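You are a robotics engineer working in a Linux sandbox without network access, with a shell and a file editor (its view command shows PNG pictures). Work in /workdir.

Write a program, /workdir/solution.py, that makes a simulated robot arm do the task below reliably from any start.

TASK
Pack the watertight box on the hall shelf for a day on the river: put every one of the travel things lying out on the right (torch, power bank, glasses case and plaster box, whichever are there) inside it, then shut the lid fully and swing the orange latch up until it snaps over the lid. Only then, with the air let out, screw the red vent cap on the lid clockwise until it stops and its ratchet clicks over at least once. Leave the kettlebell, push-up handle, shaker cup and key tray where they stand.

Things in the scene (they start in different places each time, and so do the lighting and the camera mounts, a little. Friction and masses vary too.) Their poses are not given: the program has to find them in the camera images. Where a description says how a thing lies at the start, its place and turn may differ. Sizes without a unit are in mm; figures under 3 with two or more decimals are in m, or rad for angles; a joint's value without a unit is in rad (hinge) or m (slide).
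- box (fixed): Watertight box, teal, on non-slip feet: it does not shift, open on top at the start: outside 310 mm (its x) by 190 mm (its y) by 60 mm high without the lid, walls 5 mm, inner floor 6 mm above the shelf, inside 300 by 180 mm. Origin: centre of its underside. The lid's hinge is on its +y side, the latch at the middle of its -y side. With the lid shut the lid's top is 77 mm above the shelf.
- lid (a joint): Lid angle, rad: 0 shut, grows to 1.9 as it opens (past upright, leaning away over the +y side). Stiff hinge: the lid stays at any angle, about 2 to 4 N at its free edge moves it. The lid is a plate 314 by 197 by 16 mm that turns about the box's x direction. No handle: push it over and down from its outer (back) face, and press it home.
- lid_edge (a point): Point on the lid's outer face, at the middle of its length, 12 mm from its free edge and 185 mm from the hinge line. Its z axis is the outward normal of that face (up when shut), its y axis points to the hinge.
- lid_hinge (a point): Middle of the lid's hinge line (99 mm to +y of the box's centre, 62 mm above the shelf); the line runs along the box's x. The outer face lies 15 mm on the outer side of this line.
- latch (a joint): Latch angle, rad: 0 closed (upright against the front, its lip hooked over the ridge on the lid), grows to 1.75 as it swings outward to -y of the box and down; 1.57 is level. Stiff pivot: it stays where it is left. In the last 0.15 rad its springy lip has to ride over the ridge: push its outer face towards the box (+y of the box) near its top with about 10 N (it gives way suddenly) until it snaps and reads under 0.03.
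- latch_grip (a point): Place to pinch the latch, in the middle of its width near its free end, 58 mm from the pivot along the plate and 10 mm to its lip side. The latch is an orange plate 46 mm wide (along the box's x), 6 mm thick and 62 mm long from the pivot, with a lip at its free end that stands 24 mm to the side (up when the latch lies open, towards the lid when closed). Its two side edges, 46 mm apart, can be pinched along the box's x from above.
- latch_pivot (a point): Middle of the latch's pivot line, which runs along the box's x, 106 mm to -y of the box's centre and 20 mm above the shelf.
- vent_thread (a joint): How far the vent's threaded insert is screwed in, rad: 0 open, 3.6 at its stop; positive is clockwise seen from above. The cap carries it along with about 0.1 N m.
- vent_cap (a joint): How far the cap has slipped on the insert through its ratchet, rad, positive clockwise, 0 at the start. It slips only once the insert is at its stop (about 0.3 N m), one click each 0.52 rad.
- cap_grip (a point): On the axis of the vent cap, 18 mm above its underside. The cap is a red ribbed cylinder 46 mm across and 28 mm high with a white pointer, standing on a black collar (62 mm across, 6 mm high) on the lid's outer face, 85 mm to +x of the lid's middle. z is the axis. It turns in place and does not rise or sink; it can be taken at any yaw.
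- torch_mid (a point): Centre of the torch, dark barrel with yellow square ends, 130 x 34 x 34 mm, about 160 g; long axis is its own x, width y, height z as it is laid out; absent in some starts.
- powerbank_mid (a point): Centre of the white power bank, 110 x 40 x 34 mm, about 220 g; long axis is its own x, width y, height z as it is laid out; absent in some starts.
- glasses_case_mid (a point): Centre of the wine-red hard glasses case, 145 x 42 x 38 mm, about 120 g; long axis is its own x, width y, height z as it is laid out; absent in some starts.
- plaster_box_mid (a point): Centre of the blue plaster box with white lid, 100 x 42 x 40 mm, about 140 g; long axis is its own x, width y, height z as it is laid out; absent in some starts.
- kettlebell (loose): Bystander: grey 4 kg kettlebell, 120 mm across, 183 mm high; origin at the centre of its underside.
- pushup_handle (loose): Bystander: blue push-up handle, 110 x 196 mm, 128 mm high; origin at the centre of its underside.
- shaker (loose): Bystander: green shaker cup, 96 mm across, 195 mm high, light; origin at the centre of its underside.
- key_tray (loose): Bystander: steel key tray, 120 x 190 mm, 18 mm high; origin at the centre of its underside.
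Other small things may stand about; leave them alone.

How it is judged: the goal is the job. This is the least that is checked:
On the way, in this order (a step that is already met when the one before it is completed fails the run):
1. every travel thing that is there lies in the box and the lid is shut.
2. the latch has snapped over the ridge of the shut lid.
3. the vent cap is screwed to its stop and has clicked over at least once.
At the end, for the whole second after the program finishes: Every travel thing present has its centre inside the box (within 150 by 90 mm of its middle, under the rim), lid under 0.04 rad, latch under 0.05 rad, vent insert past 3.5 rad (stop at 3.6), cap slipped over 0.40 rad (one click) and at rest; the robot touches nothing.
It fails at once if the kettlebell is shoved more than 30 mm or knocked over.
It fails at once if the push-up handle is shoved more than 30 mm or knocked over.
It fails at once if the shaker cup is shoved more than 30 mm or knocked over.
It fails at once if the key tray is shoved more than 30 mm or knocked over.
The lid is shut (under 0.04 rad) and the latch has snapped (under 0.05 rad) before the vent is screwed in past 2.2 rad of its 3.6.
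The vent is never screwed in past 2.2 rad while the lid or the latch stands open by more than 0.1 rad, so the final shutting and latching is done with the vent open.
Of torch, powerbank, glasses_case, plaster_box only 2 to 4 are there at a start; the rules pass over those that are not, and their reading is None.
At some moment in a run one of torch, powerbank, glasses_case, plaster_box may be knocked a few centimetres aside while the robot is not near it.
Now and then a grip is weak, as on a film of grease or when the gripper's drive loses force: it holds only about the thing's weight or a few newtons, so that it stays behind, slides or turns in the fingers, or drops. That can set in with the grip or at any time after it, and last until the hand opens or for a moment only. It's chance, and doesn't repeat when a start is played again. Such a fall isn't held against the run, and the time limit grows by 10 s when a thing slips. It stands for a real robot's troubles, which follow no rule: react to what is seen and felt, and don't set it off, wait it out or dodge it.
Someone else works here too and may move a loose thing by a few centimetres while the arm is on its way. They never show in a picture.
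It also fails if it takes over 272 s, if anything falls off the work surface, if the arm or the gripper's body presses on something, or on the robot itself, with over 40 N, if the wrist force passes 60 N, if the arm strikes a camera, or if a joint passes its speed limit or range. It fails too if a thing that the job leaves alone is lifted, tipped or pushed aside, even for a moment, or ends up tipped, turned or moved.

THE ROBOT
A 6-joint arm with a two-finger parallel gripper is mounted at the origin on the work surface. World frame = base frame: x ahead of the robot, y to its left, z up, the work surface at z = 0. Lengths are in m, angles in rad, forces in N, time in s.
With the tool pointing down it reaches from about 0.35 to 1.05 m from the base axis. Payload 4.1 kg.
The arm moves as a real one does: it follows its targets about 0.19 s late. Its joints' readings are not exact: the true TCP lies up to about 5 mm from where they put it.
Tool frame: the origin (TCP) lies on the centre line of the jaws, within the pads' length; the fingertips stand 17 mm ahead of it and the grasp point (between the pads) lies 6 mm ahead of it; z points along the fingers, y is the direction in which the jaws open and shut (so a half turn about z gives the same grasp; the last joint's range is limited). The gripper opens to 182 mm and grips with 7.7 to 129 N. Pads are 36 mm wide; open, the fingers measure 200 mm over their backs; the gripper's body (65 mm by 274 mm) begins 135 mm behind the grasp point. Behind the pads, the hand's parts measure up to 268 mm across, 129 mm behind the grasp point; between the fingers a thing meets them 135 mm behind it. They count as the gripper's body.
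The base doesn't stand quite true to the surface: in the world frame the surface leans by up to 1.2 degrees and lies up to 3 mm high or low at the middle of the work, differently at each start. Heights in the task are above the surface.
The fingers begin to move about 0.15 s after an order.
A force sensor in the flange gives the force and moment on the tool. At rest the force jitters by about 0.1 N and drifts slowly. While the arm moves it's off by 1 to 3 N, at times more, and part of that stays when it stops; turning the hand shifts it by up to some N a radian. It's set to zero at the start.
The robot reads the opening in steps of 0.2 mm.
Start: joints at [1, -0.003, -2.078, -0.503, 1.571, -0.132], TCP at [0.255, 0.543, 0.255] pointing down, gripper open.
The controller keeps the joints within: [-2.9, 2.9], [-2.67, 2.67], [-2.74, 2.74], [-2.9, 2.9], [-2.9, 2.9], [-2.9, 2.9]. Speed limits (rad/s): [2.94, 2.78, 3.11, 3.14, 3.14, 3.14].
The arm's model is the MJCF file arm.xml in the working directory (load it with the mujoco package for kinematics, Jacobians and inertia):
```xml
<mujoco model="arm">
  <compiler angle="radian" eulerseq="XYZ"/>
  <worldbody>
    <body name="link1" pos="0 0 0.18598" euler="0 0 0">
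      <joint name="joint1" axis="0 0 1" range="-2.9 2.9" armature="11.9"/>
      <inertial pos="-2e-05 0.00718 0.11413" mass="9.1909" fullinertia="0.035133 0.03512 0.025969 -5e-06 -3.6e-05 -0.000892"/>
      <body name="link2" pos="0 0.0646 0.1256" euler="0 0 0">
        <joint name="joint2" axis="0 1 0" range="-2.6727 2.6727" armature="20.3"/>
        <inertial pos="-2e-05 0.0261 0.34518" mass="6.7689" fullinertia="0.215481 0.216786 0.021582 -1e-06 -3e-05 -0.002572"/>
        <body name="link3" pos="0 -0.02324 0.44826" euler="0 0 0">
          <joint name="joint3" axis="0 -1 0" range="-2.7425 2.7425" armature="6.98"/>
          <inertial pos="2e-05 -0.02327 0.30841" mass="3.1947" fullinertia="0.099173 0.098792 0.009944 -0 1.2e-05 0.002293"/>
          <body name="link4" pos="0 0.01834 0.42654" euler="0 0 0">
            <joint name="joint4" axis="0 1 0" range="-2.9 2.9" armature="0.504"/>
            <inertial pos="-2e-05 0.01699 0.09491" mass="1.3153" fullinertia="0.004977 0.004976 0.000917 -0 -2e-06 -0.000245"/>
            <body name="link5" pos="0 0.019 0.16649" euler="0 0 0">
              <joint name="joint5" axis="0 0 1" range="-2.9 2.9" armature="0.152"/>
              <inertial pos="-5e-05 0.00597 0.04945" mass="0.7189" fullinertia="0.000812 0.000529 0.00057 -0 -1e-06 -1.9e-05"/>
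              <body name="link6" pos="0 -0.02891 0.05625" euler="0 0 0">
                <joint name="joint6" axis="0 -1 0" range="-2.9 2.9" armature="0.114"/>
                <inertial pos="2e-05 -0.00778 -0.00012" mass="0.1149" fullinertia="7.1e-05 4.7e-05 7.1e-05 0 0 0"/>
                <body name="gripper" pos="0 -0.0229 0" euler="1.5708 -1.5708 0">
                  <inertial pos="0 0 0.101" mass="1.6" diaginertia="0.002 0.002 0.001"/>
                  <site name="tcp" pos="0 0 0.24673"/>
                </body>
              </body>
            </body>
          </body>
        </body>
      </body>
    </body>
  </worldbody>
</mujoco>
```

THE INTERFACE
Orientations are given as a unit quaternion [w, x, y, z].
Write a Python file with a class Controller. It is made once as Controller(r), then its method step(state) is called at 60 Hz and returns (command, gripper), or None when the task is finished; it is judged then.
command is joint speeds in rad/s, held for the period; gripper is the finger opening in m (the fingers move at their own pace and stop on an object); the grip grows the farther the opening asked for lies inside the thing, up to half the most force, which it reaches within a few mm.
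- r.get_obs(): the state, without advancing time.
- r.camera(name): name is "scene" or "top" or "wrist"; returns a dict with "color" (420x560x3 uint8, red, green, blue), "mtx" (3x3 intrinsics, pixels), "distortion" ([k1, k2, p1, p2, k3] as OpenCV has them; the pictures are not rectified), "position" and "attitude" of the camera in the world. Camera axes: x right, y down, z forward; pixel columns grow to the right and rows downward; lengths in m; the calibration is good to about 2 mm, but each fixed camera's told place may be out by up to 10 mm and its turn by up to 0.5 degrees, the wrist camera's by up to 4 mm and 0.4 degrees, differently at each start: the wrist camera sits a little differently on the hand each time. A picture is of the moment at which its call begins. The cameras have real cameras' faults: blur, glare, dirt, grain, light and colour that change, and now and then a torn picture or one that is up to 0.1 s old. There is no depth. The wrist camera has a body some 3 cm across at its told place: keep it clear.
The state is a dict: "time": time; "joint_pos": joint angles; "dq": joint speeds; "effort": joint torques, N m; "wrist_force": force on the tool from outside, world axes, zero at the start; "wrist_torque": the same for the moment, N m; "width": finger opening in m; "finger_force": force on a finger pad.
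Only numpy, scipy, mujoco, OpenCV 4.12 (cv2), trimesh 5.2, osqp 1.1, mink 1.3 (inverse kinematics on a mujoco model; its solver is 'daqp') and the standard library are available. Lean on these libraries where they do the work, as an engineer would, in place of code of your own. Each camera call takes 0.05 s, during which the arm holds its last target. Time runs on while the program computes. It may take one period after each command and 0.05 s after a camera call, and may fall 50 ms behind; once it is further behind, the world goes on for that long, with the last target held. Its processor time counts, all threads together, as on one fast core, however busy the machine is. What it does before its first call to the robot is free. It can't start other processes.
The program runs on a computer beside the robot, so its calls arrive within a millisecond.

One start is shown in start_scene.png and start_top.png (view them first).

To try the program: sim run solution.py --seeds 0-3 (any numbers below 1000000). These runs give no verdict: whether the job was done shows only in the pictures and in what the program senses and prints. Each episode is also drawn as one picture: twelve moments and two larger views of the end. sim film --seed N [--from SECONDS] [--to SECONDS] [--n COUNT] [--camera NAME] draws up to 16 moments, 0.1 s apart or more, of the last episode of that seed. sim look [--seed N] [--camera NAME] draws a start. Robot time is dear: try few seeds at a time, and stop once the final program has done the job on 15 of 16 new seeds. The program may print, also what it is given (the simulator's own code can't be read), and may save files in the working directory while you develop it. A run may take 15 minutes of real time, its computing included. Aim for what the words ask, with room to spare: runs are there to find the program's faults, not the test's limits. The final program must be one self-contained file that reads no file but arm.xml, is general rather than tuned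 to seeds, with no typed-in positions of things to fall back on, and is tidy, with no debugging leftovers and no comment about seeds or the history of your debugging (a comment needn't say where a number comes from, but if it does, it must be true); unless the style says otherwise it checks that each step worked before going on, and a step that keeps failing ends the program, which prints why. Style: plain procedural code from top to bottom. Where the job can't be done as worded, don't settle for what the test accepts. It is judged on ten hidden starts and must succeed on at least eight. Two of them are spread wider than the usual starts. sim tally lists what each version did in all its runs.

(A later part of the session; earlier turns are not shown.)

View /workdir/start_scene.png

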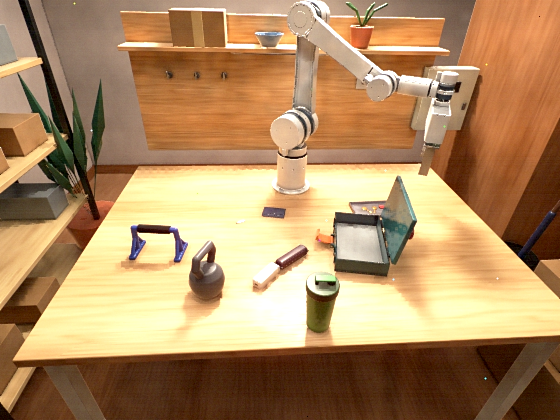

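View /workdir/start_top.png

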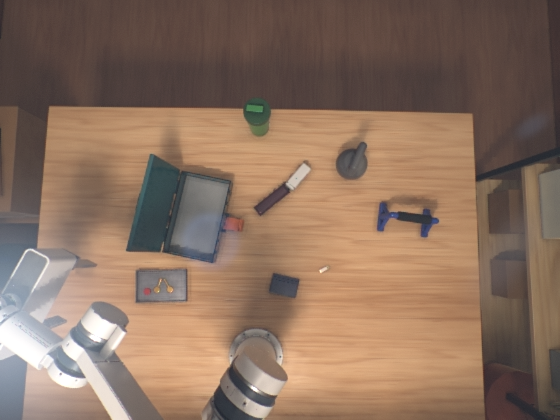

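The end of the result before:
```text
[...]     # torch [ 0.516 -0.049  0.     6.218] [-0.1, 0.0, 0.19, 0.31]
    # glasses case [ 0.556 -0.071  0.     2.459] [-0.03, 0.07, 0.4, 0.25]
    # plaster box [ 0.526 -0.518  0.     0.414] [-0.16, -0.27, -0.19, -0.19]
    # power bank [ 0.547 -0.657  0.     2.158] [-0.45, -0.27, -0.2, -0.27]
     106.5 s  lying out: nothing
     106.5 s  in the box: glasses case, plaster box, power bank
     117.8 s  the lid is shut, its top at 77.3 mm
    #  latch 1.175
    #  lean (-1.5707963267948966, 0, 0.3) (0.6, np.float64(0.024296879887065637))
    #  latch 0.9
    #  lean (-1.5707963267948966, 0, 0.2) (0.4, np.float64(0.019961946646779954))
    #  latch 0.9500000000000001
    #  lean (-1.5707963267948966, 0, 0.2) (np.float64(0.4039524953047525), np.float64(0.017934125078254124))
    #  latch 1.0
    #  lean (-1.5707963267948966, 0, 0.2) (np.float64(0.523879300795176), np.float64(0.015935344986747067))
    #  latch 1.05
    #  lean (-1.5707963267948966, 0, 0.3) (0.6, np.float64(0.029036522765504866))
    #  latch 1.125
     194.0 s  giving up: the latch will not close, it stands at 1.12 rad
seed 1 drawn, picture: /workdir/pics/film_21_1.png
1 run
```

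```bash
cd /workdir; cat >> dev/lg.py <<'E'
def sheet(P,out='m0.png',cols=4):
    im=[]
    for p in P:
        a=p['color'][:300,:,::-1].astype('f4'); m=np.median(a)
        if m<70: a=np.log(a+8); a=(a-np.log(8))/(np.log(m*2.2+8)-np.log(8))*255
        a=np.clip(a,0,255).astype('u1').copy(); cv2.putText(a,'%.1f'%p['t'],(3,18),0,.6,(0,255,255),2); im.append(a)
    im+=[im[0]*0]*(-len(im)%cols)
    cv2.imwrite(out,np.vstack([np.hstack(im[i:i+cols]) for i in range(0,len(im),cols)]))
E
python - <<'E'
import sys; sys.path.insert(0,'dev')
from lg import *
P,L=read(); print([round(p['t'],1) for p in P])
sheet([p for p in P if 24<p['t']<100 or 118<p['t']<165])
plot(L,32,48,'m1.png'); plot(L,119,150,'m2.png')
E
```

View /workdir/m0.png

View /workdir/m1.png

View /workdir/m2.png

```text
[0.2, 0.4, 3.7, 6.2, 8.7, 21.3, 22.8, 24.3, 27.5, 29.6, 47.8, 50.2, 52.4, 72.7, 75.3, 77.5, 98.4, 101.0, 103.5, 105.0, 106.5, 119.7, 137.4, 151.4, 165.4, 179.4, 194.0]
```

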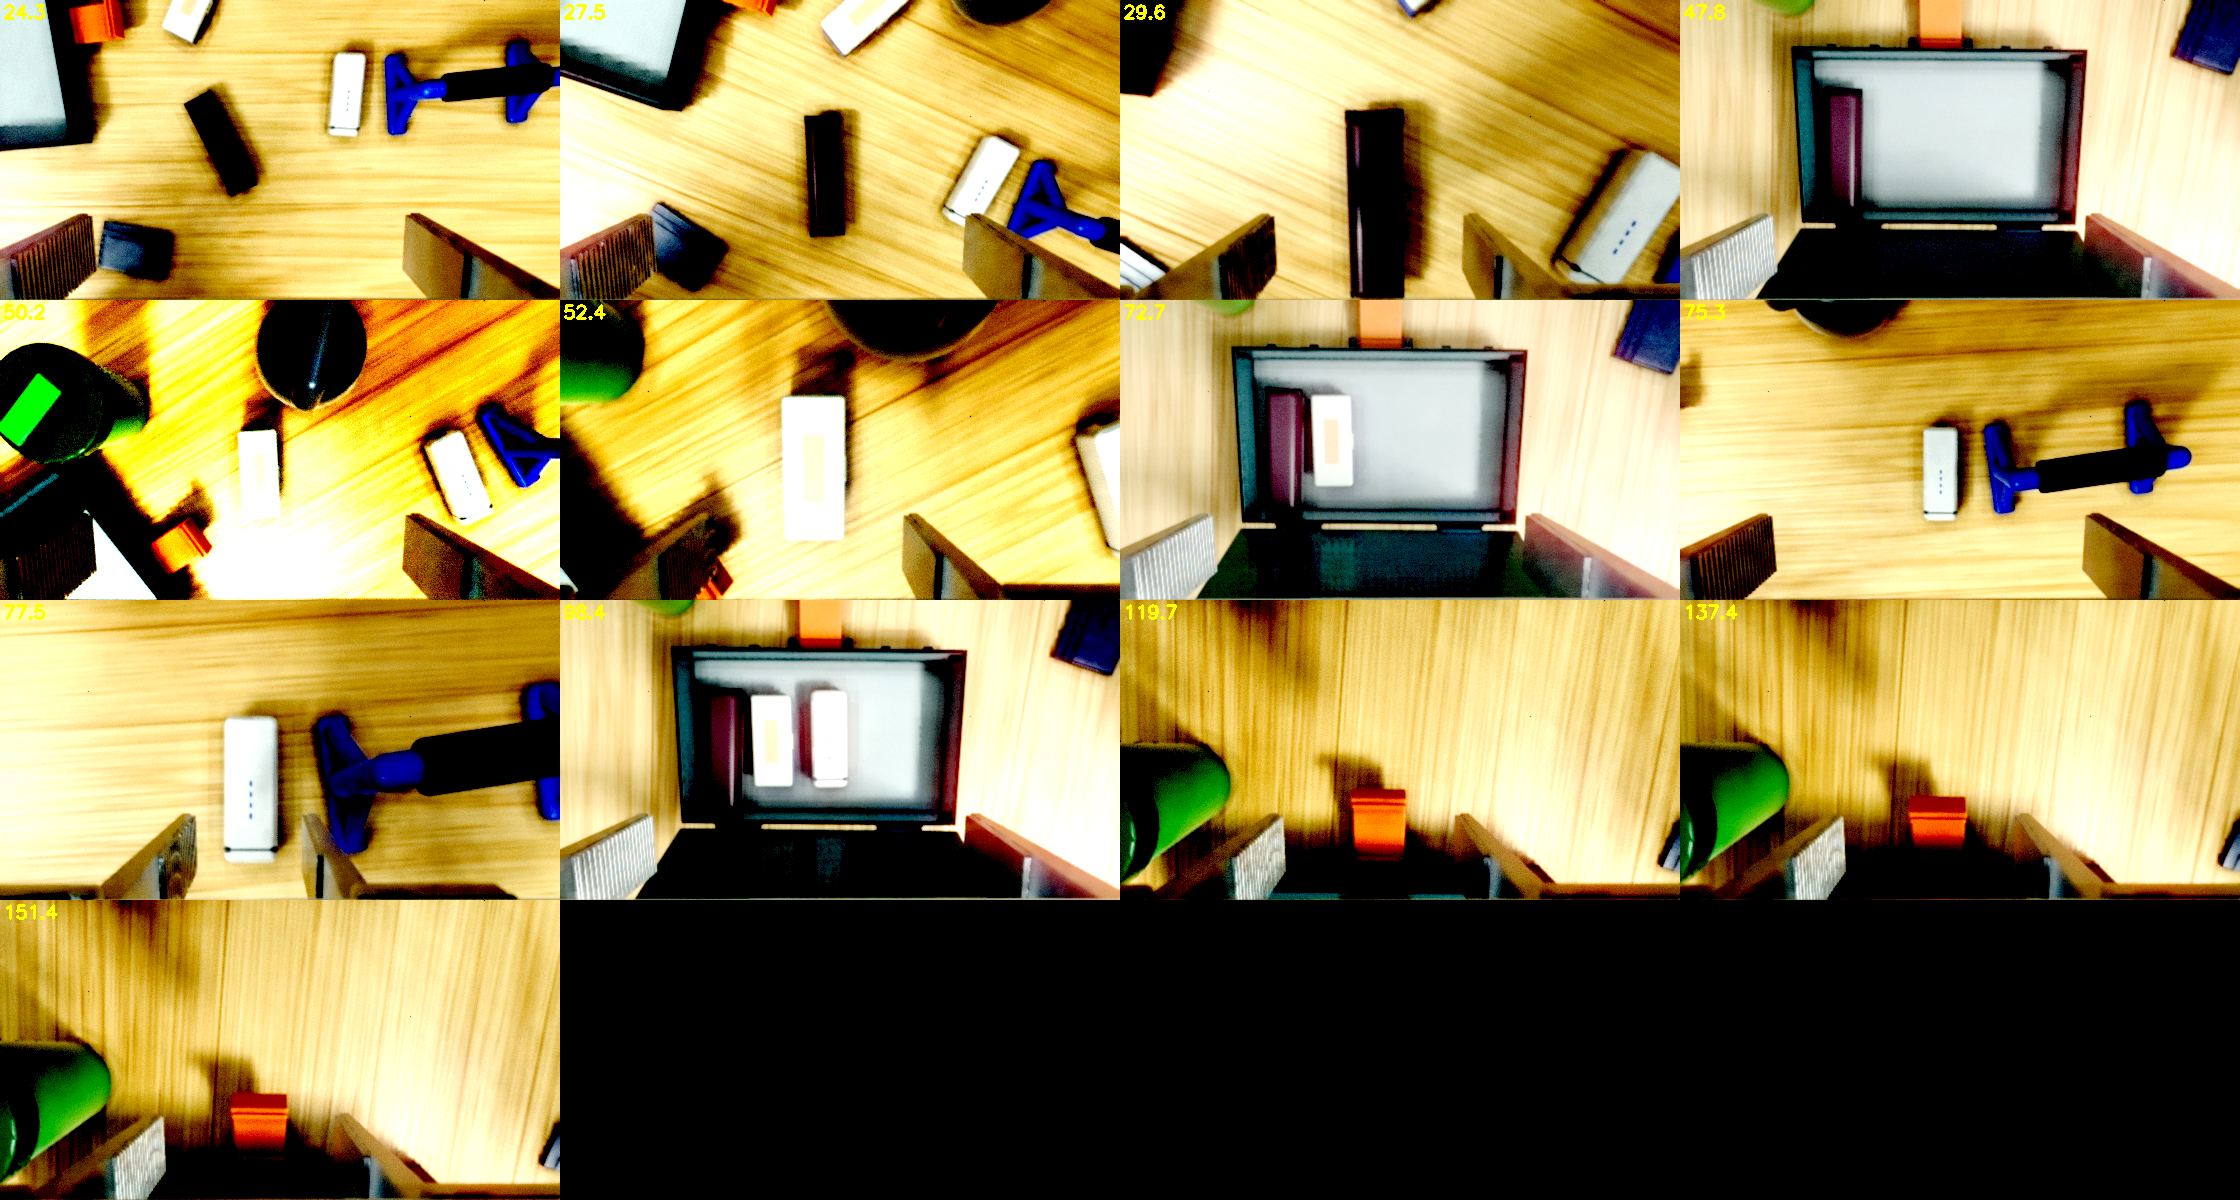

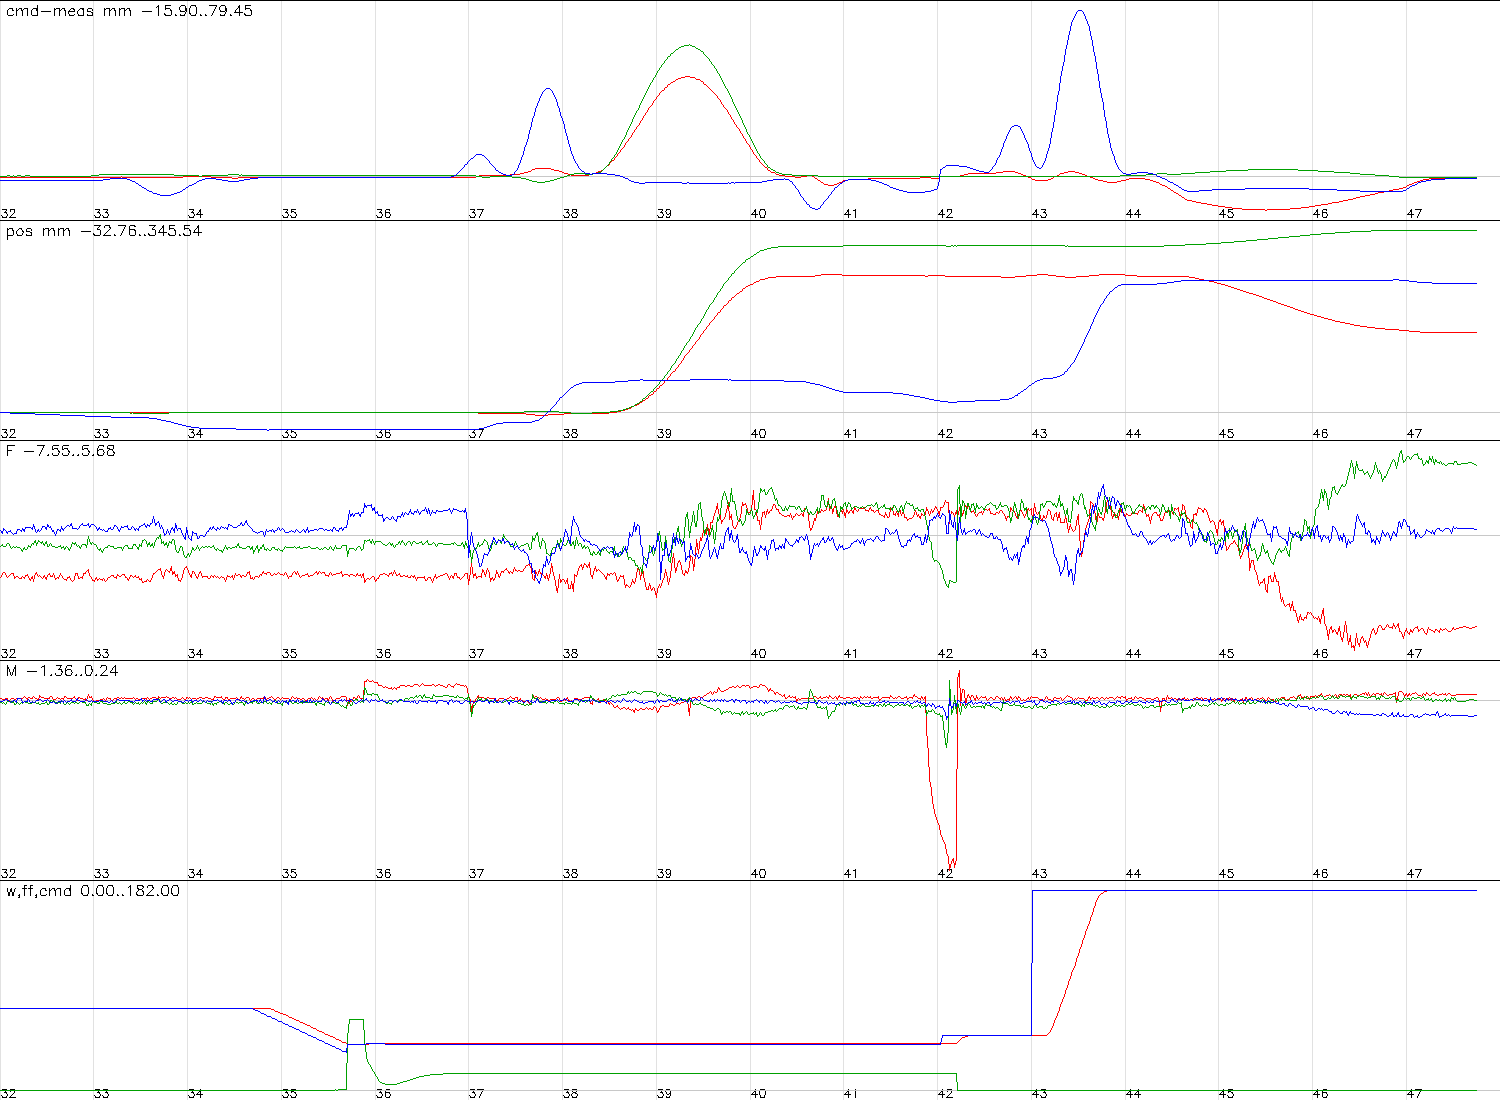

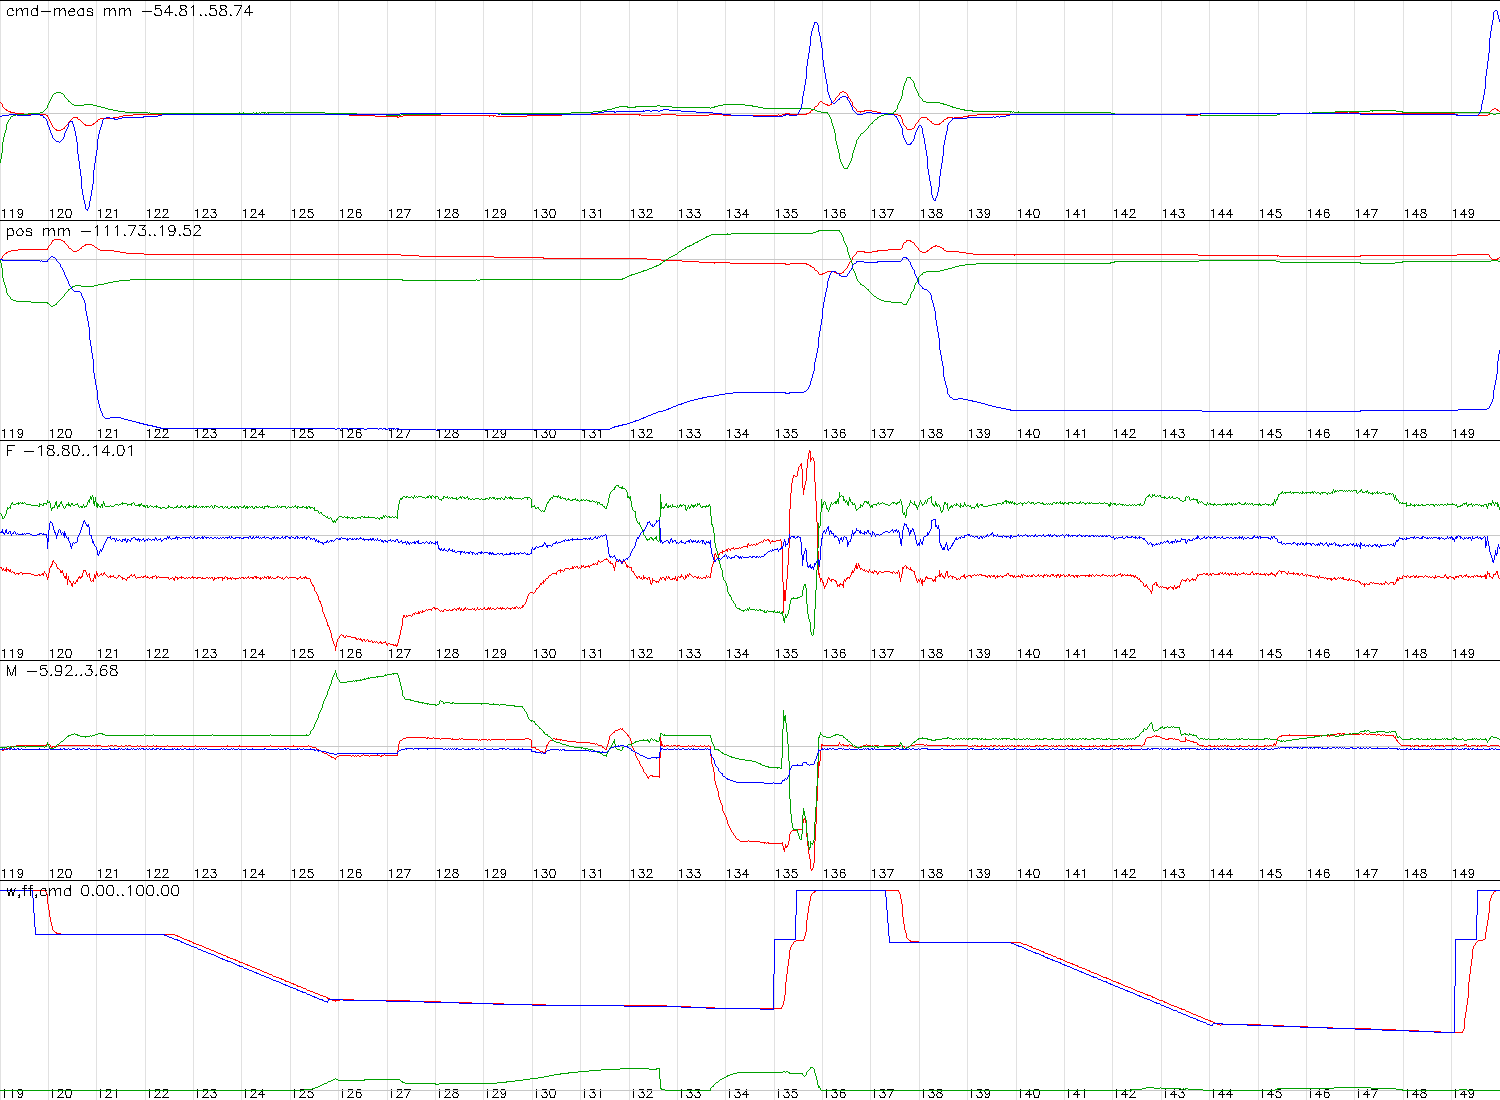

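```bash
cd /workdir; cat > dev/off.py <<'E'
import sys; sys.path[:0]=['dev','.']
from lg import *
import solution as S
from solution import *
np.set_printoptions(precision=3,suppress=True,linewidth=200)
def view(p):
    i=p['info']; bot.level,bot.origin=p['level'],p['origin']
    for k in ('box','lid','latch','mount','top_shift'):
        if k in i: setattr(bot,k,i[k])
    v=make_view([p],p['hidden'])
    if p['mtx'][0,0]>400:
        v.place=v.place+bot.level@attitude(i['pose'])@i['mount']
    elif 'top_shift' in i: v.place=v.place+i['top_shift']
    a=cv2.undistort(p['color'],p['mtx'],p['distortion'])[...,::-1].astype('f4'); m=np.median(a[:290])
    if m<70: a=np.log(a+8); a=(a-np.log(8))/(np.log(m*4+8)-np.log(8))*255
    v.rgb=np.clip(a,0,255).astype('u1').copy()
    return relevel(v)
def crop(v,name,poses,r=90,z=3):
    c=project(v,np.array(poses[0][:3])+[0,0,.03]); A=np.array([[z,0,z*(r-c[0])],[0,z,z*(r-c[1])]])
    im=cv2.warpAffine(v.rgb,A,(2*r*z,2*r*z),flags=cv2.INTER_CUBIC)
    for pose,col in zip(poses,((0,255,0),(0,0,255),(255,255,0))):
        e=MODELS[name].edges; pose=np.float32([pose]); c_,s=np.cos(pose[0,3]),np.sin(pose[0,3]); d=v.place-pose[0,:3]
        f=(c_*d[0]+s*d[1]-e[:,0])*e[:,4]+(c_*d[1]-s*d[0]-e[:,1])*e[:,5]>0
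        for u in project(v,spread(pose,e[:,:2],np.where(f,e[:,3],e[:,2])))[0]: cv2.circle(im,tuple(np.int32(A@np.r_[u,1])),2,col,-1)
    return im
E
python - <<'E'
import sys; sys.path[:0]=['dev']
from off import *
P,L=read(); ims=[]
n='glasses case'
for a,b in ((8,9),(9,9),(10,11),(13,14)):
    v=view(P[a]); th=[t for t in P[b]['info']['things'] if t['name']==n][0]; t0=[t for t in P[a]['info']['things'] if t['name']==n][0]
    s=search([v],n,th['pose'],.06,.005)
    print(t0['pose'],th['pose'],s,[ (outline_match(v,MODELS[n],np.float32([q]),.003)[0],colour_match(v,MODELS[n],np.float32([q]))) for q in (t0['pose'],th['pose'],s)])
    ims.append(crop(v,n,[t0['pose'],th['pose'],s]))
    F=v.image; c=project(v,th['pose'][:3]+[0,0,.03]).astype(int)
    print(F[c[1],c[0]-30:c[0]+36:3,:3].T)
cv2.imwrite('m0.png',np.hstack(ims))
E
```

View /workdir/m0.png

```text
[ 0.412 -0.228  0.     0.411] [ 0.41  -0.235  0.     0.439] [ 0.415 -0.242  0.     0.572] [(array([0.21], dtype=float32), array([0.97], dtype=float32)), (array([0.402], dtype=float32), array([1.], dtype=float32)), (array([0.47], dtype=float32), array([0.992], dtype=float32))]
[[-0.257 -0.267 -0.324 -0.328 -0.404 -0.515 -0.724 -0.715 -0.56  -0.722 -0.723 -0.724 -0.726 -0.728 -0.731 -0.734 -0.738 -0.742 -0.628 -0.521 -0.509 -0.429]
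 [-0.181 -0.166 -0.112 -0.097  0.023  0.194  0.611  0.59   0.542  0.611  0.611  0.611  0.611  0.612  0.612  0.613  0.613  0.613  0.333  0.18   0.152  0.037]
 [ 0.047  0.053  0.009  0.012 -0.046 -0.128 -0.132 -0.143 -0.207 -0.132 -0.132 -0.132 -0.133 -0.133 -0.133 -0.134 -0.134 -0.135 -0.204 -0.1   -0.096 -0.018]]
[ 0.41  -0.235  0.     0.439] [ 0.41  -0.235  0.     0.439] [ 0.419 -0.248  0.     0.648] [(array([0.223], dtype=float32), array([0.654], dtype=float32)), (array([0.223], dtype=float32), array([0.654], dtype=float32)), (array([0.347], dtype=float32), array([0.649], dtype=float32))]
[[-0.199 -0.207 -0.229 -0.901 -0.936 -0.929 -0.778 -0.912 -0.903 -0.893 -0.882 -0.871 -0.859 -0.847 -0.834 -0.821 -0.808 -0.796 -0.783 -0.772 -0.762 -0.752]
 [-0.069 -0.037  0.059  0.464  0.555  0.555  0.571  0.556  0.557  0.558  0.559  0.56   0.562  0.563  0.566  0.568  0.57   0.573  0.576  0.579  0.582  0.586]
 [ 0.025  0.015 -0.029 -0.122 -0.11  -0.11  -0.15  -0.111 -0.111 -0.112 -0.113 -0.113 -0.114 -0.115 -0.116 -0.117 -0.119 -0.12  -0.122 -0.124 -0.125 -0.127]]
[0.669 0.08  0.006 1.668] [0.685 0.107 0.025 1.428] [0.677 0.102 0.025 1.552] [(array([0.109], dtype=float32), array([0.887], dtype=float32)), (array([0.141], dtype=float32), array([0.784], dtype=float32)), (array([0.431], dtype=float32), array([1.], dtype=float32))]
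[[-0.748 -1.059 -0.778 -0.738 -0.781 -0.895 -1.018 -1.03  -1.022 -1.014 -1.005 -0.961 -0.85  -0.786 -0.797 -0.728 -0.719 -0.581 -0.013 -0.392 -0.834 -0.741]
 [ 0.157  0.669  1.094  1.144  1.068  0.912  0.674  0.638  0.638  0.638  0.638  0.571  0.47   0.48   0.457  0.461  0.44   0.492  0.568  0.533  0.457  0.532]
 [-0.041 -0.108  0.037  0.093  0.054 -0.078 -0.117 -0.122 -0.122 -0.122 -0.122 -0.177 -0.328 -0.375 -0.377 -0.371 -0.352 -0.319 -0.186 -0.261 -0.289 -0.262]]
[0.685 0.107 0.025 1.428] [0.662 0.087 0.025 1.69 ] [0.674 0.101 0.025 1.428] [(array([-0.002], dtype=float32), array([0.609], dtype=float32)), (array([0.465], dtype=float32), array([0.988], dtype=float32)), (array([0.456], dtype=float32), array([0.946], dtype=float32))]
[[-1.241 -1.251 -1.259 -1.266 -1.017 -0.909 -0.92  -0.921 -0.923 -0.914 -0.779 -0.404 -1.003 -1.305 -1.152 -1.373 -1.51  -1.485 -0.439  0.211  0.212  0.203]
 [ 0.576  0.567  0.551  0.529  0.372  0.371  0.324  0.302  0.292  0.264  0.278  0.329  0.198  0.073  0.173  0.221  0.263  0.148  0.272  0.335  0.335  0.296]
 [-0.106 -0.104 -0.104 -0.107 -0.351 -0.346 -0.34  -0.352 -0.334 -0.325 -0.248 -0.16  -0.31  -0.346 -0.315 -0.172 -0.112 -0.164 -0.022  0.018  0.021  0.01 ]]
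```

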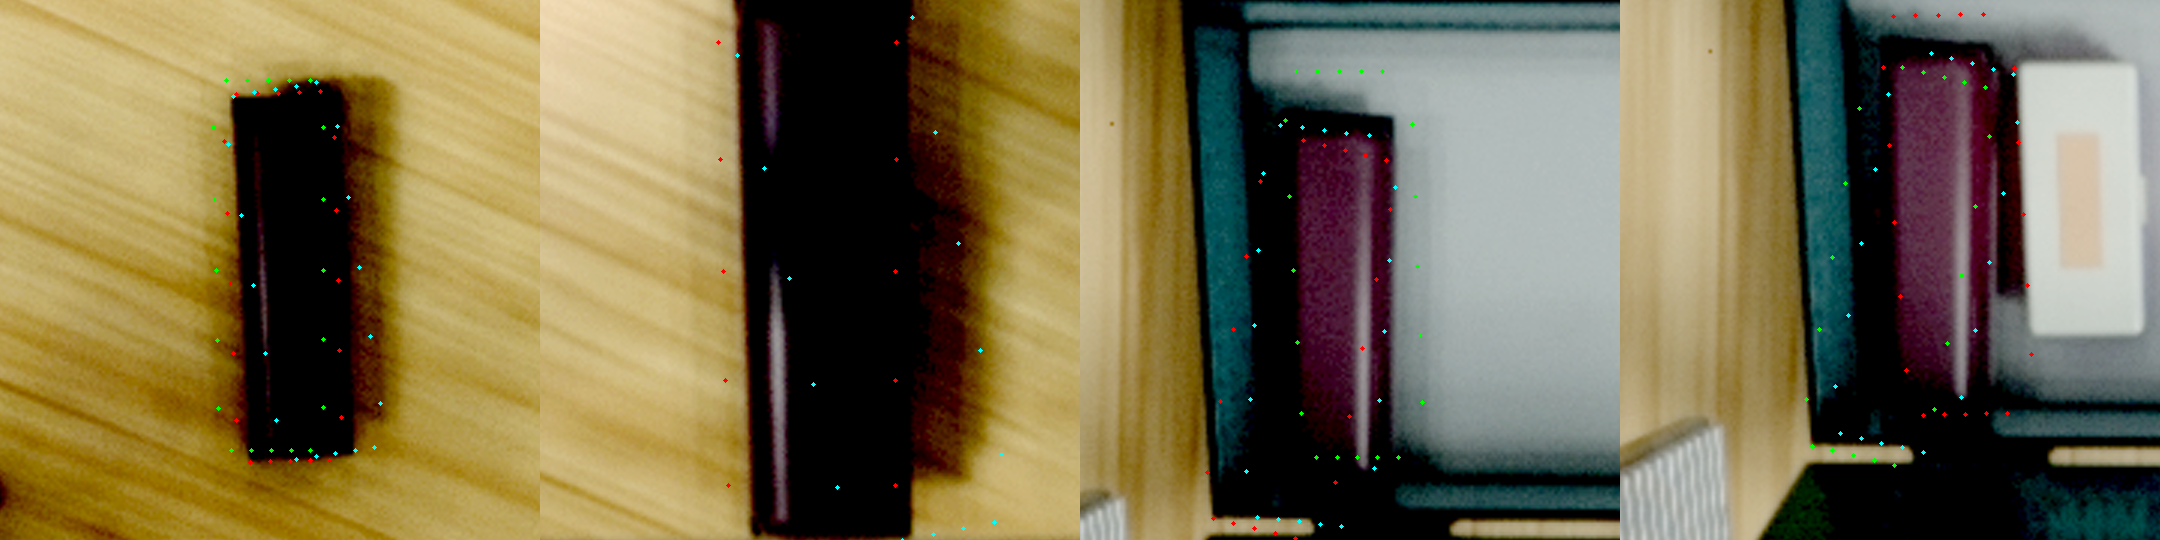

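```bash
cd /workdir; sim film --seed 1 --camera wrist --from 34 --to 45 --n 12
```

```text
picture: /workdir/pics/part_1_1.png
```

View /workdir/pics/part_1_1.png

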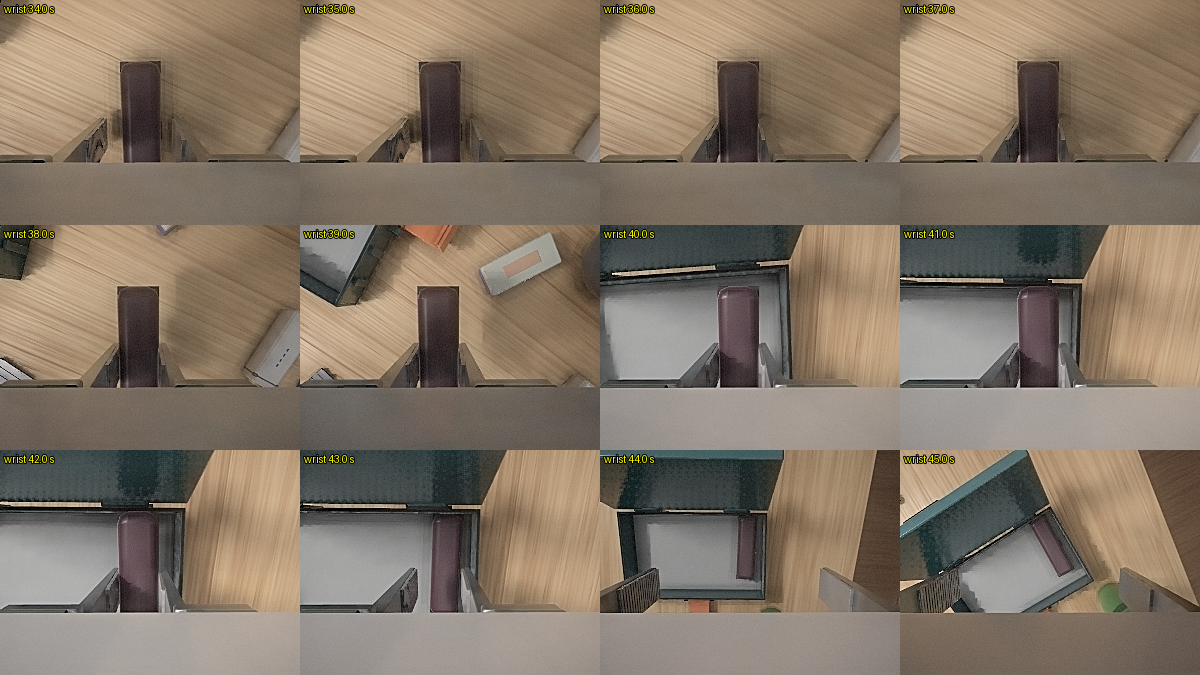

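```bash
cd /workdir; python - <<'E'
import sys; sys.path[:0]=['dev']
from off import *
P,L=read(); v=view(P[10]); print(bot.box,bot.level,bot.origin)
for t in (36,41,41.8,42.2,43,47.7,66,92):
    r=L[np.searchsorted(L[:,0],t)]; bot.state={'joint_pos':r[-6:].astype(float)}
    p,R=hand_in_world(); print(t,r[1:7],in_box_frame(r[1:4]),in_box_frame(tcp()),(bot.level.T@R)[:,2],r[-6:])
ims=[]
for k in (2,3,4,10):
    v=view(P[k]) if k==10 else None
    if v is None:
        P[k].update(level=P[10]['level'],origin=P[10]['origin']); P[k]['info'].update(box=P[10]['info']['box'],mount=P[10]['info']['mount']); v=view(P[k])
    ims.append(crop(v,'box',[bot.box],r=170,z=1))
cv2.imwrite('m0.png',np.hstack(ims))
E
sim film --seed 1 --camera scene --from 41 --to 42.2 --n 2
```

View /workdir/m0.png

```text
[0.565 0.07  0.    0.097] [[ 1.    -0.     0.018]
 [-0.     1.     0.002]
 [-0.018 -0.002  1.   ]] [0.    0.    0.007]
36 [ 0.41  -0.235  0.023  0.439  0.     0.   ] [-0.184 -0.289  0.023] [-0.183 -0.289  0.024] [ 0.001 -0.001 -1.   ] [-0.68   0.319 -2.566 -1.303  1.558 -1.118]
41 [0.669 0.08  0.093 1.668 0.    0.   ] [0.104 0.    0.093] [ 0.106 -0.     0.095] [ 0.001 -0.    -1.   ] [ 0.002  0.421 -2.03  -0.863  1.569 -1.666]
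41.8 [0.669 0.08  0.078 1.668 0.    0.   ] [0.104 0.    0.078] [ 0.105 -0.     0.085] [ 0.001 -0.    -1.   ] [ 0.003  0.437 -2.039 -0.888  1.569 -1.666]
42.2 [0.669 0.08  0.082 1.668 0.    0.   ] [ 0.105 -0.     0.082] [ 0.104 -0.     0.076] [ 0.001 -0.    -1.   ] [ 0.002  0.455 -2.042 -0.908  1.568 -1.666]
43 [0.669 0.08  0.12  1.668 0.    0.   ] [ 0.105 -0.     0.12 ] [ 0.106 -0.     0.109] [ 0.003  0.    -1.   ] [ 0.002  0.394 -2.025 -0.832  1.569 -1.666]
47.7 [ 0.561  0.109  0.3   -1.474  0.     0.   ] [0.   0.04 0.3 ] [0.    0.04  0.301] [ 0.001  0.001 -1.   ] [ 0.055 -0.092 -2.044 -0.363  1.57   1.529]
66 [ 0.614  0.104  0.063 -1.474  0.     0.   ] [0.052 0.03  0.063] [0.053 0.03  0.065] [ 0.001  0.    -1.   ] [ 0.043  0.402 -2.18  -0.994  1.57   1.516]
92 [ 0.55   0.098  0.064 -1.474 -0.2    0.   ] [-0.012  0.03   0.064] [-0.011  0.03   0.066] [ 0.021 -0.198 -0.98 ] [ 0.141  0.325 -2.323 -1.051  1.372  1.616]
picture: /workdir/pics/part_2_1.png
```

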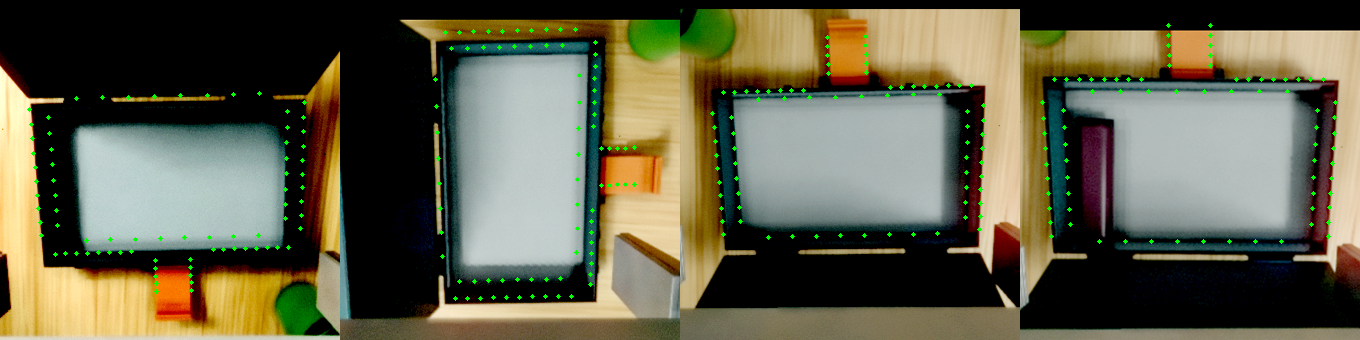

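```bash
cd /workdir; cat > dev/ed.py <<'E'
s=open('solution.py').read()
def rep(a,b):
    global s
    assert s.count(a)>=1,a
    s=s.replace(a,b)
def cut(a,b,new):
    global s
    i=s.index(a); j=s.index(b,i); s=s[:i]+new+s[j:]
def save(): open('solution.py','w').write(s)
E
python - <<'E'
import sys; sys.path[:0]=['dev']
from ed import *
cut('    step = np.clip(np.einsum','def in_batches','''    step = np.einsum("nmk,mk->nm", inner - outer, e[:, 6:])
    return (seen * step / (np.abs(step) + .6)).mean(1), seen.mean(1)


''')
cut('def side(','def circle','''def side(a, b, far, near, contrast, count):
    """Outline from a to b with the thing on its left: at height `near` if it faces the camera, else at `far`."""
    a, b = np.array(a), np.array(b)
    along = (b - a) / np.linalg.norm(b - a)
    return [[*(a + u * (b - a)), far, near, along[1], -along[0], *contrast] for u in np.linspace(.1, .9, count)]


def rectangle(x0, x1, y0, y1, far, near, contrast, counts=(8, 4)):
    corners = [(x0, y0), (x1, y0), (x1, y1), (x0, y1)]
    return [side(corners[i], corners[(i + 1) % 4], far, near, contrast, counts[i % 2]) for i in range(4)]


''')
cut('def circle','def patch','''def circle(radius, z, contrast):
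    return [[radius * np.cos(a), radius * np.sin(a), z, z, np.cos(a), np.sin(a), *contrast]
            for a in np.linspace(0, 2 * np.pi, 24, endpoint=False)]


''')
cut('    def shares(groups)','MODELS = {','''    edges = np.float32(np.vstack(sides))
    weights = np.float32(np.concatenate([np.full(len(spots), 1 / len(spots) / len(patches)) for spots in patches]))
    return SimpleNamespace(edges=edges, spots=np.float32(np.vstack(patches)), weights=weights, period=period,
                           fill=fill, handicap=handicap, size=np.abs(edges[:, :2]).max())


''')
rep('''(((2 * likeness(colour, model.spots[:, 3:]) - 1) * seen) @ model.patches).mean(1)''','''((2 * likeness(colour, model.spots[:, 3:]) - 1) * seen) @ model.weights''')
rep("YELLOWER, 3)[:3]","YELLOWER, (3, 4))[:3]")
rep("rectangle(-.057, .031, -.0135, .0135, .017, .017, DARKER)","rectangle(-.057, .031, -.0135, .0135, .017, .017, DARKER, (7, 3))")
cut('''        [side((-.155, -.095), (-.035''','''        [patch("floor"''','''        [side((-.155, -.095), (-.035, -.095), RIM, 0, TEALER, 10), side((.035, -.095), (.155, -.095), RIM, 0, TEALER, 10),
         side((.155, -.095), (.155, .095), RIM, 0, TEALER, 12), side((-.155, .095), (-.155, -.095), RIM, 0, TEALER, 12),
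         side((.045, .095), (-.045, .095), RIM, RIM, TEALER, 6),
         *(side((x + .02, .095), (x - .02, .095), RIM, RIM, TEALER, 3) for x in (-.135, .135)),
         side((-.023, -.11), (-.023, -.165), .02, .015, ORANGER, 5), side((.023, -.165), (.023, -.11), .02, .015, ORANGER, 5),
         *rectangle(-.15, .15, -.09, .09, FLOOR, RIM, (1.2, -.6, 0), (5, 4))],
''')
rep("BLUER) + rectangle(-.055, .055, .072, .098, .01, .005, BLUER)","BLUER, (5, 2))\n        + rectangle(-.055, .055, .072, .098, .01, .005, BLUER, (5, 2))")
rep(".112, .112, DARKER)[1::2]",".112, .112, DARKER, (1, 5))[1::2]")
rep('''def lid_angle(views):''','''def fit_box_and_mount(views):
    """The box's pose, and the wrist camera's offset from its told place, that together best explain these views."""
    model, offsets = MODELS["box"], np.arange(-.026, .0261, .002)
    boxes = lattice(np.arange(-.018, .0181, .002), np.arange(-.018, .0181, .002))
    mounts = lattice(np.arange(-.008, .0081, .002), np.arange(-.008, .0081, .002))
    best = (-np.inf,)
    for yaw in np.arange(-.06, .061, .015):
        total = 0
        for view in views:
            scores = score([view], model, bot.box + lattice(offsets, offsets, [0], [yaw]), .0025)
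            seen_at = boxes[:, None] - mounts @ view.tool[:2, :2].T
            total = total + map_coordinates(scores.reshape(len(offsets), -1), np.moveaxis((seen_at + .026) / .002, -1, 0), order=1)
        box, mount = np.unravel_index(np.argmax(total), total.shape)
        best = max(best, (total.max(), yaw, box, mount))
    _, yaw, box, mount = best
    fits = np.array([refine([view], "box", bot.box + np.r_[boxes[box] - view.tool[:2, :2] @ mounts[mount], 0, yaw], .001)
                     for view in views])
    equations = np.vstack([np.c_[np.eye(2), -view.tool[:2, :2]] for view in views])
    solution = np.linalg.lstsq(equations, fits[:, :2].ravel())[0]
    misfit = np.abs(equations @ solution - fits[:, :2].ravel()).max()
    return np.r_[solution[:2], 0, np.median(fits[:, 3])], np.r_[solution[2:], 0], misfit


def lid_angle(views):''')
rep("from scipy.spatial","from scipy.ndimage import map_coordinates\nfrom scipy.spatial")
cut('def latch_angle','# ------------------------------------------------------------------ moving','''def latch_angle(views):
    """The angle at which the latch's silhouette best fits the orange in these views."""
    angles = np.arange(0, 1.76, .025)
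    shapes = [[placed(bot.box, part) for part in latch_shape(angle)] for angle in angles]
    total = np.zeros(len(angles))
    for view in views:
        orange = np.tanh(view.image[..., :3] @ np.float32(ORANGER) / 2)
        gain = (orange - cv2.GaussianBlur(orange, (0, 0), 2)) * cv2.erode(view.image[..., 3], np.ones((9, 9)))
        for i, parts in enumerate(shapes):
            mask = np.zeros(gain.shape, np.uint8)
            for part in parts:
                cv2.fillConvexPoly(mask, outline_of(view, part), 1)
            total[i] += cv2.mean(gain, mask)[0] * np.sqrt(cv2.countNonZero(mask))
    return angles[np.argmax(total)]


''')
rep('''    parts = block((-.023, 0, -.003), (.023, .062, .003)), block((-.023, .06, -.003), (.023, .066, .024))''','''    parts = block((-.023, 0, -.003), (.023, .062, .003), .01), block((-.023, .06, -.003), (.023, .066, .024), .01)''')
save()
E
python - <<'E'
import sys,time; sys.path[:0]=['dev']
from off import *
P,L=read(); V=[]
for k in (2,3,4):
    R=attitude(P[k]['info']['pose']); P[k].update(level=P[10]['level'],origin=P[10]['origin']); P[k]['info'].update(box=P[10]['info']['box']); v=view(P[k]); v.tool=R; V.append(v)
t=time.process_time(); b,m,e=fit_box_and_mount(V); print(b,m,e,time.process_time()-t)
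bot.box=b
for v in V: v.place+=v.tool@m; print(quality([v],'box',b))
ims=[crop(v,'box',[b],r=180,z=2) for v in V]
for p in P[5:]: p['info'].update(box=b,mount=m)
W=[view(P[k]) for k in (5,6,7)]
print('latch',latch_angle(V),latch_angle(W),latch_angle(V+W),[latch_angle([view(p)]) for p in P[-6:]])
im2=[]
for a,c in ((8,9),(9,9),(10,11),(13,14)):
    n='glasses case';v=view(P[a]); th=[t for t in P[c]['info']['things'] if t['name']==n][0]; th['pose'][2]=min(th['pose'][2],.006)
    s=search([v],n,th['pose'],.06,.005); print(s,quality([v],n,s)); im2.append(crop(v,n,[s]))
cv2.imwrite('m0.png',np.vstack([np.hstack(ims),np.hstack(im2)]))
E
```

View /workdir/m0.png

```text
[0.567 0.06  0.    0.092] [0.004 0.004 0.   ] 0.00037500000000000033 0.20763332099999987
0.4858008
0.6008357
0.7142451
latch 1.55 1.375 1.375 [np.float64(1.75), np.float64(1.1500000000000001), np.float64(1.2000000000000002), np.float64(1.25), np.float64(1.05), np.float64(1.425)]
[ 0.425 -0.243  0.     0.586] 0.70927227
[ 0.429 -0.23   0.     0.393] 0.52278185
[0.679 0.08  0.006 1.628] 0.66391855
[0.667 0.085 0.006 1.697] 0.81602
```

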